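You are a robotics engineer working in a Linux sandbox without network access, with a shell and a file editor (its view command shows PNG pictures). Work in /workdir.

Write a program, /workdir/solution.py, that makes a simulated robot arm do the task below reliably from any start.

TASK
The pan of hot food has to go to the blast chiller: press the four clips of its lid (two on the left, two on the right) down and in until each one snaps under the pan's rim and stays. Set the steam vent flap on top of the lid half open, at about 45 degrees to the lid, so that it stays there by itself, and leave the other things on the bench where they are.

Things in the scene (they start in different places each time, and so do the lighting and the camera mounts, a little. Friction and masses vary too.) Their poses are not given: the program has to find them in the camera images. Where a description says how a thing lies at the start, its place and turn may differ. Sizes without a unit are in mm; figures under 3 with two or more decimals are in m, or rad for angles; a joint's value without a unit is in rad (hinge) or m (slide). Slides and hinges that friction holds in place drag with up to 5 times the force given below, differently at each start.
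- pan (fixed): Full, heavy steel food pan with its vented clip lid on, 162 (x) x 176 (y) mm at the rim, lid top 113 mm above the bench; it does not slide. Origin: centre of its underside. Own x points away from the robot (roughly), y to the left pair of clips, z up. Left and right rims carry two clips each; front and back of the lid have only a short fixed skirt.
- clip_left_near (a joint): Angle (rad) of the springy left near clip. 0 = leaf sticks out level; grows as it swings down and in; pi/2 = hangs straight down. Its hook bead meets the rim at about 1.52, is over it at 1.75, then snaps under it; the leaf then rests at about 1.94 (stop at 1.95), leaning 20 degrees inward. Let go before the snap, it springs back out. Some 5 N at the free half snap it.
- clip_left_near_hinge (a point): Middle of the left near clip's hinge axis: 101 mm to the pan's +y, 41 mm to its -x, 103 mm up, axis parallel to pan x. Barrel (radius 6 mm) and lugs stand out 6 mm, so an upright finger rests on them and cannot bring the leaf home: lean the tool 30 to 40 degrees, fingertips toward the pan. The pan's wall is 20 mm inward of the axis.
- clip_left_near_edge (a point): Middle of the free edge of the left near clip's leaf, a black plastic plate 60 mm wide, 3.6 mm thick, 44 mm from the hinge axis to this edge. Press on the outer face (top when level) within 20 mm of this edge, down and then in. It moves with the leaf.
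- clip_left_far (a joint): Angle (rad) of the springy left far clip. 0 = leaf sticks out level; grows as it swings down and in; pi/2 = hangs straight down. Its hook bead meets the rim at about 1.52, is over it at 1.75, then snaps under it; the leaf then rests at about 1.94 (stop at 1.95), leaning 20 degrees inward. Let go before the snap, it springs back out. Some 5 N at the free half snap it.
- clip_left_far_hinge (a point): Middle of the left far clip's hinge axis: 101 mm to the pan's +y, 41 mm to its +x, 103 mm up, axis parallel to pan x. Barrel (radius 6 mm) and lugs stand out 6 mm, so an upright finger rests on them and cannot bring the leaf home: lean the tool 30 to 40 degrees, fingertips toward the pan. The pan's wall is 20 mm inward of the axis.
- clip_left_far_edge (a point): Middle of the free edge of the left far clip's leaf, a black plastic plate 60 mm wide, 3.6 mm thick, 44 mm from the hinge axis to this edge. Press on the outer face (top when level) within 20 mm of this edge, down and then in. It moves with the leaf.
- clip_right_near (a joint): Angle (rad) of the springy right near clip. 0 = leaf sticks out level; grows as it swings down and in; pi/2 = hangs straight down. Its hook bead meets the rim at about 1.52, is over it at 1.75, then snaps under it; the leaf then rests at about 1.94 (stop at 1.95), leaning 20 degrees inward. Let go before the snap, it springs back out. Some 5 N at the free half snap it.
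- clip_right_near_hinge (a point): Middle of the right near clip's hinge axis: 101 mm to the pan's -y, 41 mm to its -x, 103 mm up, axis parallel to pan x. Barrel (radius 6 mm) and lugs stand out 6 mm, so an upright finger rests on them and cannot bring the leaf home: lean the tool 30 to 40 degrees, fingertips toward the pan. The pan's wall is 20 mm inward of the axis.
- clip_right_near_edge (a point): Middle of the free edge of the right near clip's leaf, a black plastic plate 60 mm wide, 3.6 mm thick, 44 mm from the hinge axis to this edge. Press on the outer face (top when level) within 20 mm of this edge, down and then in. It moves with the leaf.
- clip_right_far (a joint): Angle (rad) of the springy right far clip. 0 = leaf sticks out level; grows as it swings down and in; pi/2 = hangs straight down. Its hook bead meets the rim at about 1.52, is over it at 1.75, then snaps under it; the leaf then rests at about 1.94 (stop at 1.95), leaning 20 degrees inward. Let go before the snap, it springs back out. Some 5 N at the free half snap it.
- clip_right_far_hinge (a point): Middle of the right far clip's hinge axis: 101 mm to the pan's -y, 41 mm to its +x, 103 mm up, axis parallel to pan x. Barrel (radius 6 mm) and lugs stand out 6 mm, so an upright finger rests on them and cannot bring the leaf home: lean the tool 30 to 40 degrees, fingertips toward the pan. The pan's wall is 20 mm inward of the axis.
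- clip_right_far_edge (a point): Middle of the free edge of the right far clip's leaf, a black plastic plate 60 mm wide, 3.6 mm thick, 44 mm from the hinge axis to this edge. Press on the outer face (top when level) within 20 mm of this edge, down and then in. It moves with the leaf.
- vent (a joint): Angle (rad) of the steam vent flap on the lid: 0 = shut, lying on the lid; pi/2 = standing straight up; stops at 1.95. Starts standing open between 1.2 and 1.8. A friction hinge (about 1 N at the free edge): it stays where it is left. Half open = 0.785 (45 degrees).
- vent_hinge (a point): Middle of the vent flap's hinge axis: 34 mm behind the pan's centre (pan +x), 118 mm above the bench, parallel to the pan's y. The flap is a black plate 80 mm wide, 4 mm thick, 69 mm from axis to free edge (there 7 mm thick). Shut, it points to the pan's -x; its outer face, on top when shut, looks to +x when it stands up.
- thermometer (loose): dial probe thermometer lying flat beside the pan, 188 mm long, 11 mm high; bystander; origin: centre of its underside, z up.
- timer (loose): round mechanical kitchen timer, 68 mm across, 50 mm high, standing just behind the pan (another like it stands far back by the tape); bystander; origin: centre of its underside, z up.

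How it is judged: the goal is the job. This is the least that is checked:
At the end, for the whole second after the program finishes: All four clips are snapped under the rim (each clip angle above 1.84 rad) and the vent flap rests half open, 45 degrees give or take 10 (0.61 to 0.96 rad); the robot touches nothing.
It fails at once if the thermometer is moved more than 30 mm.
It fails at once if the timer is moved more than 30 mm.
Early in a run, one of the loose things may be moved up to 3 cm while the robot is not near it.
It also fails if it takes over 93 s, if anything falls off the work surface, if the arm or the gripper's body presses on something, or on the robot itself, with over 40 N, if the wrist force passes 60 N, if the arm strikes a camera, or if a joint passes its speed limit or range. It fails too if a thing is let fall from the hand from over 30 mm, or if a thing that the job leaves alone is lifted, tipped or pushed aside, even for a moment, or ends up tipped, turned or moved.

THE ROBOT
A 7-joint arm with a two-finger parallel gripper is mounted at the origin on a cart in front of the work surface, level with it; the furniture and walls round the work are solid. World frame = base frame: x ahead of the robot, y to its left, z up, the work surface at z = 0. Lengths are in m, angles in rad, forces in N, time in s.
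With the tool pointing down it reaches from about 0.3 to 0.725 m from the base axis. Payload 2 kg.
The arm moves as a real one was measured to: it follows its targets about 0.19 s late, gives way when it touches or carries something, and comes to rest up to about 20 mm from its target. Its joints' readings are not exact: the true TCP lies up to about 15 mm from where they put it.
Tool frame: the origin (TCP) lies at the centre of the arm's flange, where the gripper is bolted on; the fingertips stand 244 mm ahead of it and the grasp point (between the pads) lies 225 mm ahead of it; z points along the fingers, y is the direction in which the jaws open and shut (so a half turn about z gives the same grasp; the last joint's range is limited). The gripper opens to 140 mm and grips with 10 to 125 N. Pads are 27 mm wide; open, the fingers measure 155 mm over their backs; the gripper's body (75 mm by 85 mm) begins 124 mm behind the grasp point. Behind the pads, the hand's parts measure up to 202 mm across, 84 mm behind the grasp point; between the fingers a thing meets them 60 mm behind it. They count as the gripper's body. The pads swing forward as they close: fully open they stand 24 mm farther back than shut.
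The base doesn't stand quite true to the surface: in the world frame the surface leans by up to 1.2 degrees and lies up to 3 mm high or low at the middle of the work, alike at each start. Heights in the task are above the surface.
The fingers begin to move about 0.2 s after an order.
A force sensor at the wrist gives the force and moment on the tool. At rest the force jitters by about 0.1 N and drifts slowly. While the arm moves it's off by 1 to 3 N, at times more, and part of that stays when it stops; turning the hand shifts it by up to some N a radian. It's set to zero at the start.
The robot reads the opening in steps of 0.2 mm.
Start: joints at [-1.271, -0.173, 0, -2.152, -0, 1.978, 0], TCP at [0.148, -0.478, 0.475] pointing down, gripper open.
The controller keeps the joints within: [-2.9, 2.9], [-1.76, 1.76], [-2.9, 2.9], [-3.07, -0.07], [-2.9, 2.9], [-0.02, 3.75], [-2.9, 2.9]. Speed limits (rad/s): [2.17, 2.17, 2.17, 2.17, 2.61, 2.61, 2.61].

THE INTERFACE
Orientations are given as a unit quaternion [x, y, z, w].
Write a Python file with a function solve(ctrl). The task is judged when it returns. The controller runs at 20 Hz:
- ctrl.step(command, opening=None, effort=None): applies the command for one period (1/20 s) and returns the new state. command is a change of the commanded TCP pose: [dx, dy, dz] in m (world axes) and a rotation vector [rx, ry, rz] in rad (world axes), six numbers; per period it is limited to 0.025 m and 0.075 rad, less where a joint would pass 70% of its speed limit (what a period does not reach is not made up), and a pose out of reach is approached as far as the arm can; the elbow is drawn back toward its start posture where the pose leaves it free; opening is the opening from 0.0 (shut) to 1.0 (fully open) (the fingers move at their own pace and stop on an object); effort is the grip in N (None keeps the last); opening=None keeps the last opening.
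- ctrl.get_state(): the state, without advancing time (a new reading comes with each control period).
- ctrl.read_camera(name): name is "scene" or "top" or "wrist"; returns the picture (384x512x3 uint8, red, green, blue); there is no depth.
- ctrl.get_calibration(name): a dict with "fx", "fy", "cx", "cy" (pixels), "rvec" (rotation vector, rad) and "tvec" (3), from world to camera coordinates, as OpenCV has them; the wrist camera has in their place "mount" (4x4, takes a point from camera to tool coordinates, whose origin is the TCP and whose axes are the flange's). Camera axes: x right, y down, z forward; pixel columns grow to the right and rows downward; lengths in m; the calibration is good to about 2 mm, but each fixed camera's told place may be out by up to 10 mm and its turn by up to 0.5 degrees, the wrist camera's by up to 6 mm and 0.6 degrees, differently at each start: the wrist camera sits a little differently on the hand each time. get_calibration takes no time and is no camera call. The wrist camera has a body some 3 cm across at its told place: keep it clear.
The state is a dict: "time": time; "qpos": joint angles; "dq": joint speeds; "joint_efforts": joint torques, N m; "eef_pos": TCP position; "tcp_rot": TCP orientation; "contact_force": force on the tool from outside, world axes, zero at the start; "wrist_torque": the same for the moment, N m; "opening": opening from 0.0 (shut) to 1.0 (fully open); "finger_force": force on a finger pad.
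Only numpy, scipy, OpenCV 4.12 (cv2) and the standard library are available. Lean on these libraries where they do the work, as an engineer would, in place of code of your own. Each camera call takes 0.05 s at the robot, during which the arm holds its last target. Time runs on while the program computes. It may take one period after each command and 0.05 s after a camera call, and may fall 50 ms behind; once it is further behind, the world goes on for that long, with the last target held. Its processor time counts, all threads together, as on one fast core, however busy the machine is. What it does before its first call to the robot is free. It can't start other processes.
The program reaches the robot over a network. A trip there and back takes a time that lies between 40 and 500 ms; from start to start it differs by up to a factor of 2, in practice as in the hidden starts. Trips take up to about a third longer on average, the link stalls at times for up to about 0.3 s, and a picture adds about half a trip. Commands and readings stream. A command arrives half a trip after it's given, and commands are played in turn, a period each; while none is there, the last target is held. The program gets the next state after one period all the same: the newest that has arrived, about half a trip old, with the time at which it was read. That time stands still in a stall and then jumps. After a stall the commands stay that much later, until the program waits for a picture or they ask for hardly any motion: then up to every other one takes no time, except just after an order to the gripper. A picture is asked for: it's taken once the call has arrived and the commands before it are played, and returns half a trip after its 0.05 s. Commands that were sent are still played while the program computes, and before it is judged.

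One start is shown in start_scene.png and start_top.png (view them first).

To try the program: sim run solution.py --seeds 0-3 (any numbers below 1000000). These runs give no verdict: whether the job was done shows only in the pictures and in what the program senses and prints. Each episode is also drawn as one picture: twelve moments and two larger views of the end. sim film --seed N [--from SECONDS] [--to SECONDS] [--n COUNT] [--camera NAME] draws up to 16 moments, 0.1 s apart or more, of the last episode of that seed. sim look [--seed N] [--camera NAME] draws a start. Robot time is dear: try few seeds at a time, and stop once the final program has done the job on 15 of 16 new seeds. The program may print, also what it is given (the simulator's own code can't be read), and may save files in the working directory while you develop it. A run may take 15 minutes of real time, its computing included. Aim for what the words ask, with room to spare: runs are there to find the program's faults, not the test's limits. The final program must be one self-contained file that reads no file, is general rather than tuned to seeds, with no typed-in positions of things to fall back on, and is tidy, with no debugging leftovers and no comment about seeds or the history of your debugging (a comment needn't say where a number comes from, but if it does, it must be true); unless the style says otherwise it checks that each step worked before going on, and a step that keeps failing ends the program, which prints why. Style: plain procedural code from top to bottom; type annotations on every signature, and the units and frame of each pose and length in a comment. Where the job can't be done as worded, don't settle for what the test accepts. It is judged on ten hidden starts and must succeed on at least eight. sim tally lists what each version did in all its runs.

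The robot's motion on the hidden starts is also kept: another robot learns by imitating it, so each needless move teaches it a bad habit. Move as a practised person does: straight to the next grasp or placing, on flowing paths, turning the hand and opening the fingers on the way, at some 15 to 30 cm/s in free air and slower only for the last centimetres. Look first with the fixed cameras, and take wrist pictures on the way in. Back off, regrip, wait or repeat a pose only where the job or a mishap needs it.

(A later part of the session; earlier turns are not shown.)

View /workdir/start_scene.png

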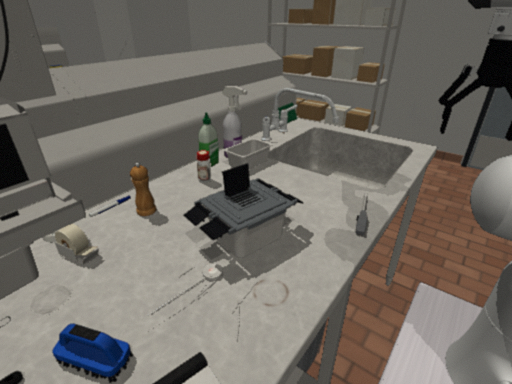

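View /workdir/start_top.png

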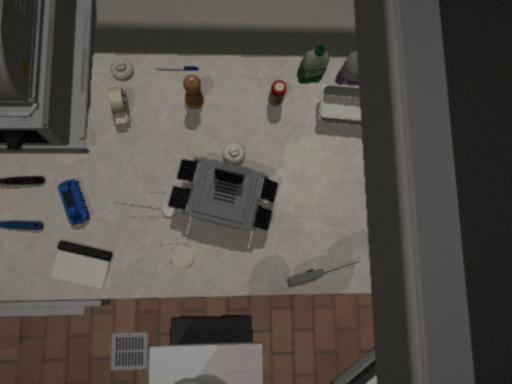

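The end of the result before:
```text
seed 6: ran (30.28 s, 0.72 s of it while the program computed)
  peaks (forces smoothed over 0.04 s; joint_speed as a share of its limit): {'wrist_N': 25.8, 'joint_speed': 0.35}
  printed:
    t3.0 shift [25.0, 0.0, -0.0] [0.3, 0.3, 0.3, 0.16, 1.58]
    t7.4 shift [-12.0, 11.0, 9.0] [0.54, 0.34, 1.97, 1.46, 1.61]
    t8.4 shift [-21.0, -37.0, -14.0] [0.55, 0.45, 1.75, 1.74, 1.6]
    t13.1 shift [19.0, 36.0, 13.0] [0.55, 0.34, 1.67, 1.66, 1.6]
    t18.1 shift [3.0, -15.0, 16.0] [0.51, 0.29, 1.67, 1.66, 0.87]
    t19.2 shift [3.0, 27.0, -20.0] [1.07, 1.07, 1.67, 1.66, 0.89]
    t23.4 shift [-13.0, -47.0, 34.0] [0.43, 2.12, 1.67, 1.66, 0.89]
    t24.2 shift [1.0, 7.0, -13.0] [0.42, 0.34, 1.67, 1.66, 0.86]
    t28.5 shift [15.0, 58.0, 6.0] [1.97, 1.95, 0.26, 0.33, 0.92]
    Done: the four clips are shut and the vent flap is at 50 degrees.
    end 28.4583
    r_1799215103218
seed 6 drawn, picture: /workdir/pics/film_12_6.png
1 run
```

View /workdir/pics/film_12_6.png

```bash
cd /workdir; cat > an.py <<'E'
import sys,glob,pickle,time
from solution import *
import solution as S
np.set_printoptions(suppress=True,precision=1,linewidth=180)
def load(k): return pickle.load(open(sorted(glob.glob('d/r_*'))[k],'rb'))
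def overlay(im,lens,pt,j,k=2):
    M=np.linalg.inv(lens['mount']);hand=[project(transform(M,p),lens) for p in hand_parts(HALF_GAP,TIP_Z)]
    shapes=[project(transform(M@pt,p),lens) for p in pan_parts(j)]+hand;shades=PAN_SHADES+[HAND]*7
    o=cv2.resize((255*(im/255)**.6).astype(np.uint8),None,fx=k,fy=k,interpolation=cv2.INTER_CUBIC)
    ow,w,n=outline(shapes,shades,im.shape[:2])
    for p in w@np.vstack(shapes): cv2.circle(o,tuple(np.round((p+.5)*k-.5).astype(int).tolist()),1,(255,0,0),-1)
    return o[:340*k,130*k:380*k]
def sheet(ims,n=5,f='a.png'):
    ims=list(ims)+[np.zeros_like(ims[0])]*(-len(ims)%n)
    cv2.imwrite(f,np.vstack([np.hstack(ims[i:i+n]) for i in range(0,len(ims),n)])[...,::-1])
def trace(L,segs,st=2):
    for seg,s,aim,trim,pan in L['log'][::st]:
        if seg not in segs: continue
        P=np.linalg.inv(pan);m=P@tool_in_world(s)@TIP_IN_TOOL;a=P@aim
        print(seg,'%.2f'%s['time'],a[:3,3]*1000,m[:3,3]*1000,'rot',np.degrees(difference(m,a)[3:]),'trim',P[:3,:3]@trim[:3]*1000,'F',P[:3,:3]@s['contact_force'])
if __name__=='__main__':
    L=load(int(sys.argv[1]));o=[]
    for im,s,p0,j0,p,j,lens in L['looks']:
        o.append(overlay(im,lens,np.linalg.inv(tool_in_world(s))@p,j));print(s['time'],np.abs(s['dq']).max().round(2),transform(p,LID_CENTRE)*1000)
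    sheet(o)
    trace(L,[int(a) for a in sys.argv[2:]])
E
python3 an.py -1 0 1 2 6 7
```

View /workdir/a.png

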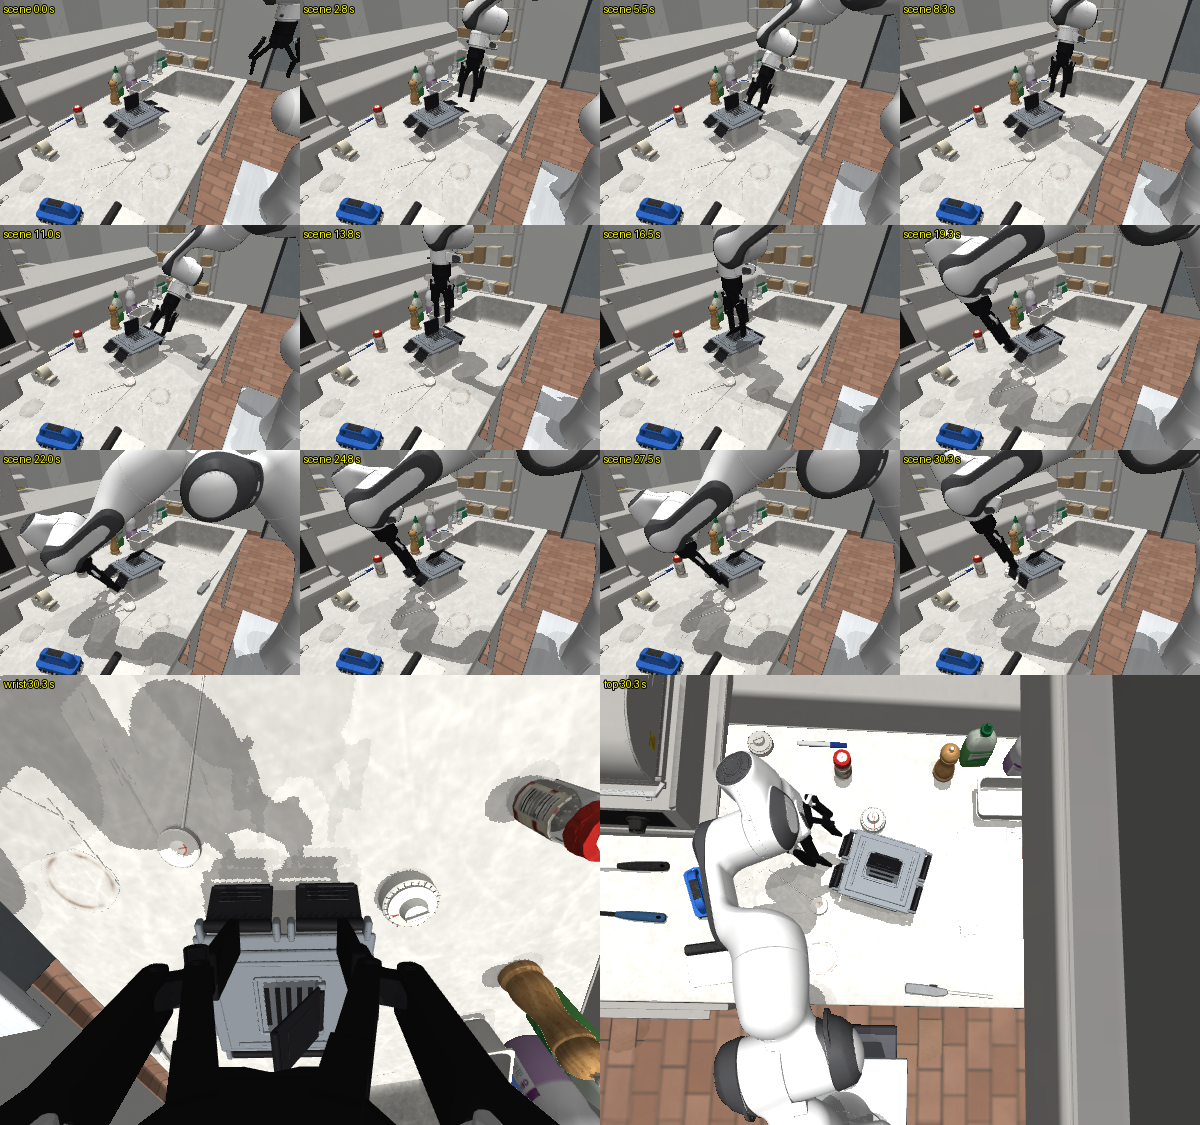

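```text
2.8833 0.26 [634.6 -83.5 112.9]
7.35 0.35 [622.5 -72.  121.8]
8.3083 0.38 [ 601.3 -109.4  107.6]
13.0083 0.39 [620.6 -73.  120.6]
17.9917 0.29 [623.5 -87.7 136.7]
19.15 0.5 [626.5 -60.9 116.3]
23.3083 0.37 [ 613.3 -107.6  150.2]
24.1 0.32 [ 614.5 -100.8  136.9]
28.4 0.07 [629.2 -43.1 143.2]
0 0.54 [-344.4 -498.7  233.6] [-345.  -499.4  233.8] rot [-0.  -0.   0.1] trim [0. 0. 0.] F [0.1 0.  0.1]
0 0.64 [-339.8 -494.1  232.4] [-345.  -499.4  233.8] rot [-0.3 -0.1  0.5] trim [0. 0. 0.] F [-0.1  0.1 -0.1]
0 0.74 [-330.3 -484.4  229.8] [-345.  -499.4  233.8] rot [-0.8 -0.2  1.4] trim [0. 0. 0.] F [0.1 0.1 0.1]
0 0.84 [-316.1 -469.8  226. ] [-344.9 -499.3  233.7] rot [-1.5 -0.4  2.7] trim [0. 0. 0.] F [-0.2 -0.3  0.1]
0 0.94 [-297.9 -451.2  221.1] [-343.  -497.3  233. ] rot [-2.4 -0.7  4.4] trim [0. 0. 0.] F [-1.3 -0.4 -0.6]
0 1.04 [-279.2 -432.2  216. ] [-335.3 -490.5  230.7] rot [-3.1 -0.9  5.6] trim [0. 0. 0.] F [-1.9 -0.6 -0.5]
0 1.14 [-260.6 -413.1  211. ] [-320.6 -477.6  226.9] rot [-3.5 -1.1  6.2] trim [0. 0. 0.] F [-0.9 -0.6  1.5]
0 1.24 [-242.  -394.1  206. ] [-301.1 -460.1  222. ] rot [-3.8 -1.3  6.5] trim [0. 0. 0.] F [ 0.9 -0.4  0.6]
0 1.34 [-223.3 -375.   200.9] [-280.3 -440.2  216.5] rot [-4.  -1.4  6.7] trim [0. 0. 0.] F [ 0.5 -0.2  0.5]
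0 1.44 [-204.7 -356.   195.9] [-260.8 -419.7  210.6] rot [-4.1 -1.5  6.8] trim [0. 0. 0.] F [-0.1  0.4  0. ]
0 1.54 [-186.1 -337.   190.9] [-243.4 -398.9  204.2] rot [-4.1 -1.4  6.9] trim [0. 0. 0.] F [ 1.1 -0.5  0.7]
0 1.64 [-167.4 -317.9  185.8] [-227.6 -378.2  198. ] rot [-4.1 -1.3  6.8] trim [0. 0. 0.] F [-0.4 -0.5  0.1]
0 1.74 [-148.8 -298.9  180.8] [-211.4 -358.3  192.6] rot [-4.1 -1.3  6.8] trim [0. 0. 0.] F [-0.4 -0.1  0.1]
0 1.84 [-130.2 -279.8  175.8] [-194.4 -339.1  188. ] rot [-4.1 -1.3  6.8] trim [0. 0. 0.] F [-0.5 -0.9 -0.2]
0 1.94 [-111.6 -260.8  170.7] [-177.1 -320.   183.5] rot [-4.1 -1.2  6.8] trim [0. 0. 0.] F [-0.2  0.1 -0.5]
0 2.04 [ -92.9 -241.7  165.7] [-159.7 -300.8  179. ] rot [-4.  -1.1  6.8] trim [0. 0. 0.] F [-0.3 -0.1  0.5]
0 2.14 [ -74.3 -222.7  160.7] [-142.6 -281.5  174.3] rot [-3.9 -1.   6.9] trim [0. 0. 0.] F [0.1 0.5 0.2]
0 2.24 [ -55.7 -203.7  155.7] [-125.6 -262.3  169.7] rot [-3.8 -0.8  6.9] trim [0. 0. 0.] F [ 0.  -0.5  0.1]
0 2.34 [ -37.  -184.6  150.6] [-108.  -243.5  165. ] rot [-3.8 -0.7  6.9] trim [0. 0. 0.] F [-0.   0.1  0.3]
0 2.44 [ -19.  -166.2  145.8] [ -90.  -225.   160.1] rot [-3.8 -0.7  6.9] trim [0. 0. 0.] F [ 0.  -0.9  0.4]
0 2.54 [  -5.8 -152.7  142.2] [ -71.8 -206.5  155. ] rot [-3.6 -0.6  6.4] trim [0. 0. 0.] F [ 1.2 -0.5  1.3]
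0 2.64 [   0.  -146.8  140.6] [ -53.6 -188.   149.9] rot [-3.  -0.4  5.3] trim [0. 0. 0.] F [ 0.9 -0.   0.5]
1 3.06 [ -15.9 -153.3  137.4] [ -29.6 -155.5  134.7] rot [-0.9  0.5  2.1] trim [1.  0.1 0.5] F [ 0.9 -0.1  0.2]
1 3.16 [  -9.3 -150.4  127.8] [ -28.1 -156.2  135. ] rot [-1.3  0.4  2.7] trim [2.7 0.3 1.4] F [0.5 0.  0.5]
1 3.25 [  -3.3 -147.3  115.9] [ -27.3 -156.3  135.8] rot [-2.2  0.3  3.2] trim [4.2 0.6 2.3] F [0.6 0.  0.7]
1 3.35 [  -0.2 -144.8  104. ] [ -25.4 -155.5  135.5] rot [-3.2  0.2  3. ] trim [5.6 0.9 3.1] F [ 0.2 -0.1  1.3]
1 3.46 [   0.1 -143.2   92.4] [ -19.7 -153.1  130.9] rot [-4.3 -0.   2.1] trim [6.6 1.1 3.9] F [ 0.3 -0.1  2. ]
1 3.56 [  -0.  -141.4   84. ] [ -13.7 -149.1  121.7] rot [-5.1 -0.1  1.3] trim [7.5 1.1 4.5] F [ 1.  -0.7  0.8]
1 3.66 [  -0.  -137.5   77.8] [  -9.3 -145.3  109.2] rot [-5.4  0.2  0.3] trim [8.6 1.  5. ] F [ 0.1 -0.6  1.2]
1 3.76 [  -0.  -132.7   72.7] [  -7.4 -142.    96.6] rot [-5.4  0.8 -0.7] trim [9.8 0.9 5.2] F [ 0.1 -0.8  2.1]
1 3.86 [   0.  -126.7   68.5] [  -6.2 -138.7   87.6] rot [-5.3  1.2 -1.1] trim [11.   0.5  5.1] F [-0.4 -0.7  2.3]
1 3.96 [  -0.  -120.1   66. ] [  -4.4 -136.7   81.7] rot [-5.6  1.2 -1.3] trim [11.9 -0.   4.9] F [ 0.2 -1.1  2.4]
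1 4.06 [   0.  -113.9   64.8] [  -2.7 -134.5   77.3] rot [-5.5  1.1 -1.4] trim [12.5 -0.4  4.7] F [-0.4 -1.9  3.2]
1 4.15 [  -0.  -108.3   64.7] [  -1.3 -131.6   73.4] rot [-4.4  0.9 -1.4] trim [12.9 -0.6  4.5] F [ 0.1 -2.   2.4]
1 4.26 [  -0.  -103.1   64.7] [   0.3 -129.2   69.5] rot [-3.2  0.6 -1.3] trim [13.  -0.7  4.4] F [-1.4 -4.6  4.8]
1 4.36 [ -0.  -98.7  64.7] [   1.4 -128.9   67.4] rot [-2.5  0.3 -1.2] trim [12.9 -0.6  4.5] F [-1.6 -5.4  5.7]
1 4.46 [  0.  -95.1  64.7] [   1.7 -128.2   67.1] rot [-2.3  0.1 -0.9] trim [12.7 -0.5  4.8] F [-2.6 -7.5  5.2]
1 4.56 [  0.  -91.6  64.7] [   1.8 -127.3   67.2] rot [-2.3 -0.  -0.7] trim [12.4 -0.3  5.1] F [-2.5 -9.3  3.9]
1 4.66 [  0.  -88.1  64.7] [   1.8 -127.    67.3] rot [-2.3 -0.1 -0.5] trim [12.1 -0.2  5.2] F [ -2.8 -10.2   3.6]
1 4.76 [  0.  -84.6  64.7] [   1.8 -126.3   67.3] rot [-2.3 -0.1 -0.5] trim [11.9 -0.1  5.4] F [ -2.8 -11.9   3.3]
1 4.86 [  0.  -81.1  64.7] [   1.8 -125.9   67.2] rot [-2.3 -0.1 -0.4] trim [11.6 -0.   5.5] F [ -3.4 -14.1   3.7]
1 4.96 [  0.  -77.6  64.7] [   1.8 -125.7   67.2] rot [-2.3 -0.1 -0.4] trim [11.3  0.   5.7] F [ -3.7 -14.2   4.1]
1 5.06 [  0.  -74.1  64.7] [   1.9 -125.    67.2] rot [-2.4 -0.1 -0.3] trim [11.   0.   5.8] F [ -4.5 -15.9   5.5]
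1 5.16 [  0.  -70.6  64.7] [   1.9 -124.3   67.2] rot [-2.4 -0.2 -0.1] trim [10.7  0.1  5.8] F [ -4.7 -16.5   4.5]
1 5.26 [  0.  -67.1  64.7] [   2.1 -122.9   67. ] rot [-2.5 -0.2  0.1] trim [10.3  0.1  5.8] F [ -5.3 -18.    6. ]
1 5.36 [  0.  -63.6  64.7] [   2.1 -119.8   67. ] rot [-2.5 -0.2  0.4] trim [10.   0.1  5.8] F [ -4.1 -13.2   4.2]
1 5.46 [ -0.  -60.1  64.7] [   3.4 -110.3   67.2] rot [-2.5 -0.4  1. ] trim [9.7 0.  5.6] F [ -5.5 -19.8   8.1]
1 5.56 [  0.  -57.4  64.7] [   3.5 -110.3   67.1] rot [-3.  -0.5  1.3] trim [9.1 0.1 5.2] F [ -5.  -17.9   7.3]
2 5.66 [ -0.  -62.4  64.8] [   3.5 -110.3   67.2] rot [-3.  -0.6  1.3] trim [7.9 0.  4.5] F [ -4.6 -17.6   7.1]
2 5.76 [ -0.  -76.1  65.2] [   3.5 -110.2   67.1] rot [-3.  -0.6  1.3] trim [6.8 0.  3.9] F [ -4.9 -17.8   8. ]
2 5.86 [ -0.  -92.8  66.7] [   3.4 -110.3   67.1] rot [-2.8 -0.6  1.3] trim [5.9 0.  3.3] F [ -3.9 -16.7   7.3]
2 5.96 [  -0.  -107.3   69.1] [   3.4 -110.9   67. ] rot [-2.5 -0.6  1.1] trim [5.1 0.  2.9] F [ -3.  -11.8   5.8]
2 6.06 [  -0.  -119.3   72.1] [   3.4 -111.6   66.9] rot [-1.9 -0.5  0.7] trim [4.4 0.  2.5] F [-1.6 -5.6  2.8]
2 6.16 [   0.  -128.9   76.7] [   3.4 -112.5   66.6] rot [-1.  -0.4  0.4] trim [3.8 0.  2.2] F [-0.1 -0.9  0.9]
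2 6.26 [   0.  -138.6   88.9] [   3.3 -114.7   66.2] rot [ 1.1 -0.3 -0. ] trim [3.3 0.  1.9] F [0.4 0.9 1.2]
2 6.36 [   0.  -144.9  105.7] [   2.8 -120.2   66.5] rot [ 3.8 -0.2 -0.4] trim [2.8 0.  1.6] F [0.3 0.7 0.2]
2 6.46 [   0.7 -143.4  122.8] [   4.4 -127.8   69.6] rot [ 6.1 -0.3 -0.8] trim [2.5 0.  1.4] F [ 0.6 -0.5 -0.6]
2 6.56 [   3.5 -136.3  143.4] [   6.8 -137.3   76.7] rot [ 7.8 -0.7 -0.4] trim [2.1 0.  1.2] F [ 0.5 -1.2 -1.1]
2 6.66 [   7.8 -124.6  164. ] [   8.5 -145.    90.1] rot [ 9.  -1.1  0.3] trim [1.8 0.  1. ] F [-0.1 -1.6 -0.7]
2 6.76 [  12.2 -110.2  178.8] [  10.3 -146.3  108.8] rot [10.  -1.2  0.5] trim [1.6 0.  0.9] F [ 0.6 -1.8 -1.1]
2 6.86 [ 16.3 -89.6 190. ] [  13.  -139.5  131. ] rot [10.9 -1.2  0.8] trim [1.4 0.  0.8] F [ 0.8 -1.8  0.7]
2 6.96 [ 19.7 -68.9 196.1] [  16.6 -126.2  153.6] rot [10.7 -1.1  1. ] trim [1.2 0.  0.7] F [ 0.7 -1.1  2.1]
2 7.06 [ 21.7 -55.3 198. ] [  20.  -108.7  172.4] rot [ 9.1 -1.1  1.2] trim [1.  0.  0.6] F [ 0.5 -0.9  2.2]
6 13.17 [ 14.4 -94.8 179.9] [ 13.  -86.1 178.5] rot [ 1.7 -0.2  1.3] trim [-0.2 -0.8  1.1] F [1.1 0.7 0.2]
6 13.27 [ 18.1 -86.7 180. ] [ 13.  -90.1 178.1] rot [ 2.9 -0.2  0.9] trim [ 0.1 -1.7  1.4] F [ 0.4 -0.6 -0.3]
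6 13.37 [ 20.9 -79.  179.9] [ 13.  -93.6 177.7] rot [ 4.  -0.2  0.7] trim [ 0.5 -1.9  1.7] F [ 0.5 -1.4 -0. ]
6 13.47 [ 22.9 -71.7 179.7] [ 12.6 -95.5 177. ] rot [ 4.3 -0.1  0.6] trim [ 0.8 -2.1  2.1] F [ 0.4 -1.7 -0.1]
6 13.57 [ 24.1 -64.8 179.5] [ 12.8 -92.5 177.1] rot [3.9 0.  0.4] trim [ 1.  -2.2  2.6] F [ 0.3 -1.9  0.2]
6 13.67 [ 24.7 -58.1 179.2] [ 14.6 -84.  178.1] rot [ 3.4 -0.   0.3] trim [ 1.4 -2.4  3. ] F [ 0.7 -0.9  0.1]
6 13.77 [ 24.8 -51.3 178.8] [ 17.  -73.2 179. ] rot [ 3.  -0.2  0.3] trim [ 2.1 -2.7  3.2] F [0.6 0.1 0.9]
6 13.87 [ 24.3 -44.4 178.3] [ 19.2 -63.5 179.4] rot [ 2.8 -0.3  0.3] trim [ 2.9 -2.9  3.3] F [ 1.3 -0.4  0.4]
6 13.97 [ 23.3 -37.4 177.7] [ 21.1 -55.9 179.2] rot [ 2.7 -0.4  0.3] trim [ 3.7 -2.9  3.3] F [ 0.6 -0.4 -0.5]
6 14.07 [ 21.9 -30.5 177.1] [ 22.5 -49.7 178.6] rot [ 2.5 -0.5  0.2] trim [ 4.2 -2.9  3.3] F [ 0.6 -0.5  0. ]
6 14.17 [ 20.3 -23.8 176.4] [ 23.2 -43.8 177.9] rot [ 2.1 -0.4  0.1] trim [ 4.5 -2.9  3.3] F [ 0.7 -0.6  0.7]
6 14.27 [ 18.4 -17.1 175.7] [ 23.1 -37.3 177.2] rot [ 1.6 -0.4  0.1] trim [ 4.6 -2.9  3.4] F [ 0.8 -0.9 -0.1]
6 14.37 [ 15.4 -10.7 174.9] [ 22.4 -30.2 176.4] rot [ 1.  -0.2  0. ] trim [ 4.6 -2.9  3.5] F [ 1.  -0.7  0.5]
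6 14.47 [  8.7  -4.9 173.8] [ 21.3 -22.9 175.7] rot [ 0.6 -0.1  0. ] trim [ 4.5 -2.9  3.6] F [ 0.6 -0.4 -0.1]
6 14.57 [  1.   -1.  172.6] [ 19.8 -15.8 175. ] rot [ 0.4 -0.   0. ] trim [ 4.3 -2.9  3.7] F [ 0.7 -0.6  0.1]
6 14.67 [ -5.9   0.3 171.5] [ 18.1  -9.1 174.8] rot [ 0.3  0.1 -0. ] trim [ 4.1 -3.   3.7] F [ 1.  -0.9 -0.1]
6 14.77 [-13.5   0.  170.5] [ 16.3  -3.  174.5] rot [ 0.2  0.2 -0. ] trim [ 3.6 -3.5  3.7] F [ 0.8 -0.3  0.5]
6 14.87 [-20.3  -0.  168.5] [ 12.5   1.7 172. ] rot [ 0.1  0.5 -0. ] trim [ 3.  -4.3  3.8] F [ 0.7 -0.1  0.5]
6 14.97 [-25.9   0.  165.9] [  6.    3.5 168.8] rot [-0.1  1.  -0. ] trim [ 2.3 -5.3  4.2] F [ 0.5 -0.3 -0.1]
6 15.07 [-30.3  -0.  163.4] [ -0.5   2.9 168. ] rot [-0.3  1.2  0. ] trim [ 1.9 -6.   4.9] F [2.4 0.8 0.5]
6 15.17 [-33.9   0.  160.9] [ -6.5   2.4 167.6] rot [-0.5  1.2  0.1] trim [ 1.7 -6.5  5.5] F [ 2.7  1.4 -0.2]
6 15.27 [-36.7   0.  158.6] [-12.    2.  166.5] rot [-0.6  1.   0.2] trim [ 1.7 -6.8  6.1] F [ 2.5  1.7 -0.2]
6 15.37 [-38.8  -0.  156.7] [-17.    1.1 165. ] rot [-0.7  0.8  0.2] trim [ 1.6 -7.1  6.8] F [2.6 1.6 0.5]
6 15.47 [-40.3  -0.  155.1] [-21.2  -0.2 163.5] rot [-0.7  0.5  0.2] trim [ 1.4 -7.2  7.4] F [2.3 1.4 0. ]
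6 15.57 [-41.4   0.  153.9] [-24.   -1.1 162.3] rot [-0.7  0.2  0.2] trim [ 1.1 -7.2  8.1] F [2.4 1.9 0.4]
6 15.67 [-42.2   0.  153. ] [-25.5  -1.6 161.5] rot [-0.7 -0.1  0.2] trim [ 0.8 -7.   8.7] F [3.1 2.1 0.8]
6 15.77 [-43.   0. 152.] [-26.6  -2.  160.9] rot [-0.7 -0.4  0.2] trim [ 0.5 -6.7  9.2] F [3.7 2.1 0.2]
6 15.87 [-43.7   0.  151.1] [-27.3  -2.2 160.6] rot [-0.7 -0.6  0.2] trim [ 0.1 -6.4  9.7] F [4.3 2.1 0.2]
6 15.97 [-44.5   0.  150.1] [-27.8  -2.5 160.4] rot [-0.7 -0.8  0.2] trim [-0.2 -6.  10.3] F [4.2 1.9 0.5]
6 16.07 [-45.1   0.  149.2] [-28.4  -2.6 160.1] rot [-0.6 -0.9  0.1] trim [-0.6 -5.6 10.8] F [4.4 2.1 0.2]
6 16.17 [-45.8  -0.  148.2] [-28.9  -2.6 159.8] rot [-0.6 -0.9  0. ] trim [-0.9 -5.2 11.3] F [4.5 1.8 0.5]
6 16.27 [-46.4  -0.  147.2] [-29.4  -2.5 159.5] rot [-0.5 -0.9 -0.1] trim [-1.2 -4.8 11.8] F [4.9 1.7 0.2]
6 16.37 [-47.1  -0.  146.2] [-30.1  -2.4 159. ] rot [-0.4 -0.8 -0.2] trim [-1.6 -4.4 12.3] F [4.8 1.5 0.7]
6 16.47 [-47.7  -0.  145.2] [-30.6  -2.3 158.7] rot [-0.3 -0.7 -0.3] trim [-1.9 -4.  12.8] F [5.4 1.5 0.5]
6 16.57 [-48.3  -0.  144.1] [-30.9  -2.2 158.5] rot [-0.3 -0.7 -0.3] trim [-2.3 -3.6 13.3] F [5.5 1.5 0.6]
6 16.67 [-48.8  -0.  143.1] [-31.2  -2.1 158.2] rot [-0.2 -0.7 -0.4] trim [-2.7 -3.3 13.8] F [5.7 1.3 0.6]
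6 16.77 [-49.4  -0.  142. ] [-31.6  -2.  158. ] rot [-0.2 -0.6 -0.4] trim [-3.  -2.9 14.2] F [6.1 0.9 0.4]
6 16.87 [-49.9  -0.  140.9] [-31.9  -2.  157.7] rot [-0.2 -0.6 -0.5] trim [-3.4 -2.6 14.7] F [6.  0.9 1. ]
6 16.96 [-50.4  -0.  139.8] [-32.2  -2.  157.5] rot [-0.2 -0.5 -0.5] trim [-3.8 -2.3 15.2] F [6.  0.9 1.1]
7 17.05 [-49.9  -0.1 140. ] [-32.5  -1.9 157.2] rot [-0.1 -0.5 -0.5] trim [-3.7 -2.  14.3] F [6.2 0.8 1. ]
7 17.05 [-44.6  -0.9 145.6] [-32.5  -1.9 157.2] rot [-0.1 -0.5 -0.5] trim [-3.2 -1.7 12.4] F [6.2 0.8 1. ]
7 17.26 [-37.  -1. 155.] [-33.1  -1.8 156.7] rot [-0.1 -0.5 -0.5] trim [-2.8 -1.5 10.7] F [6.3 0.9 1.1]
7 17.37 [-30.2  -0.2 164.6] [-33.2  -1.8 156.6] rot [-0.2 -0.5 -0.5] trim [-2.4 -1.3  9.3] F [6.3 0.7 1.2]
7 17.47 [-24.1   1.9 175.2] [-33.1  -1.9 156.6] rot [-0.2 -0.5 -0.5] trim [-2.1 -1.1  8. ] F [6.  1.  1.1]
7 17.57 [-18.4   6.6 188. ] [-32.9  -1.9 156.9] rot [-0.2 -0.6 -0.5] trim [-1.8 -1.   6.9] F [ 3.9  1.  -0. ]
```

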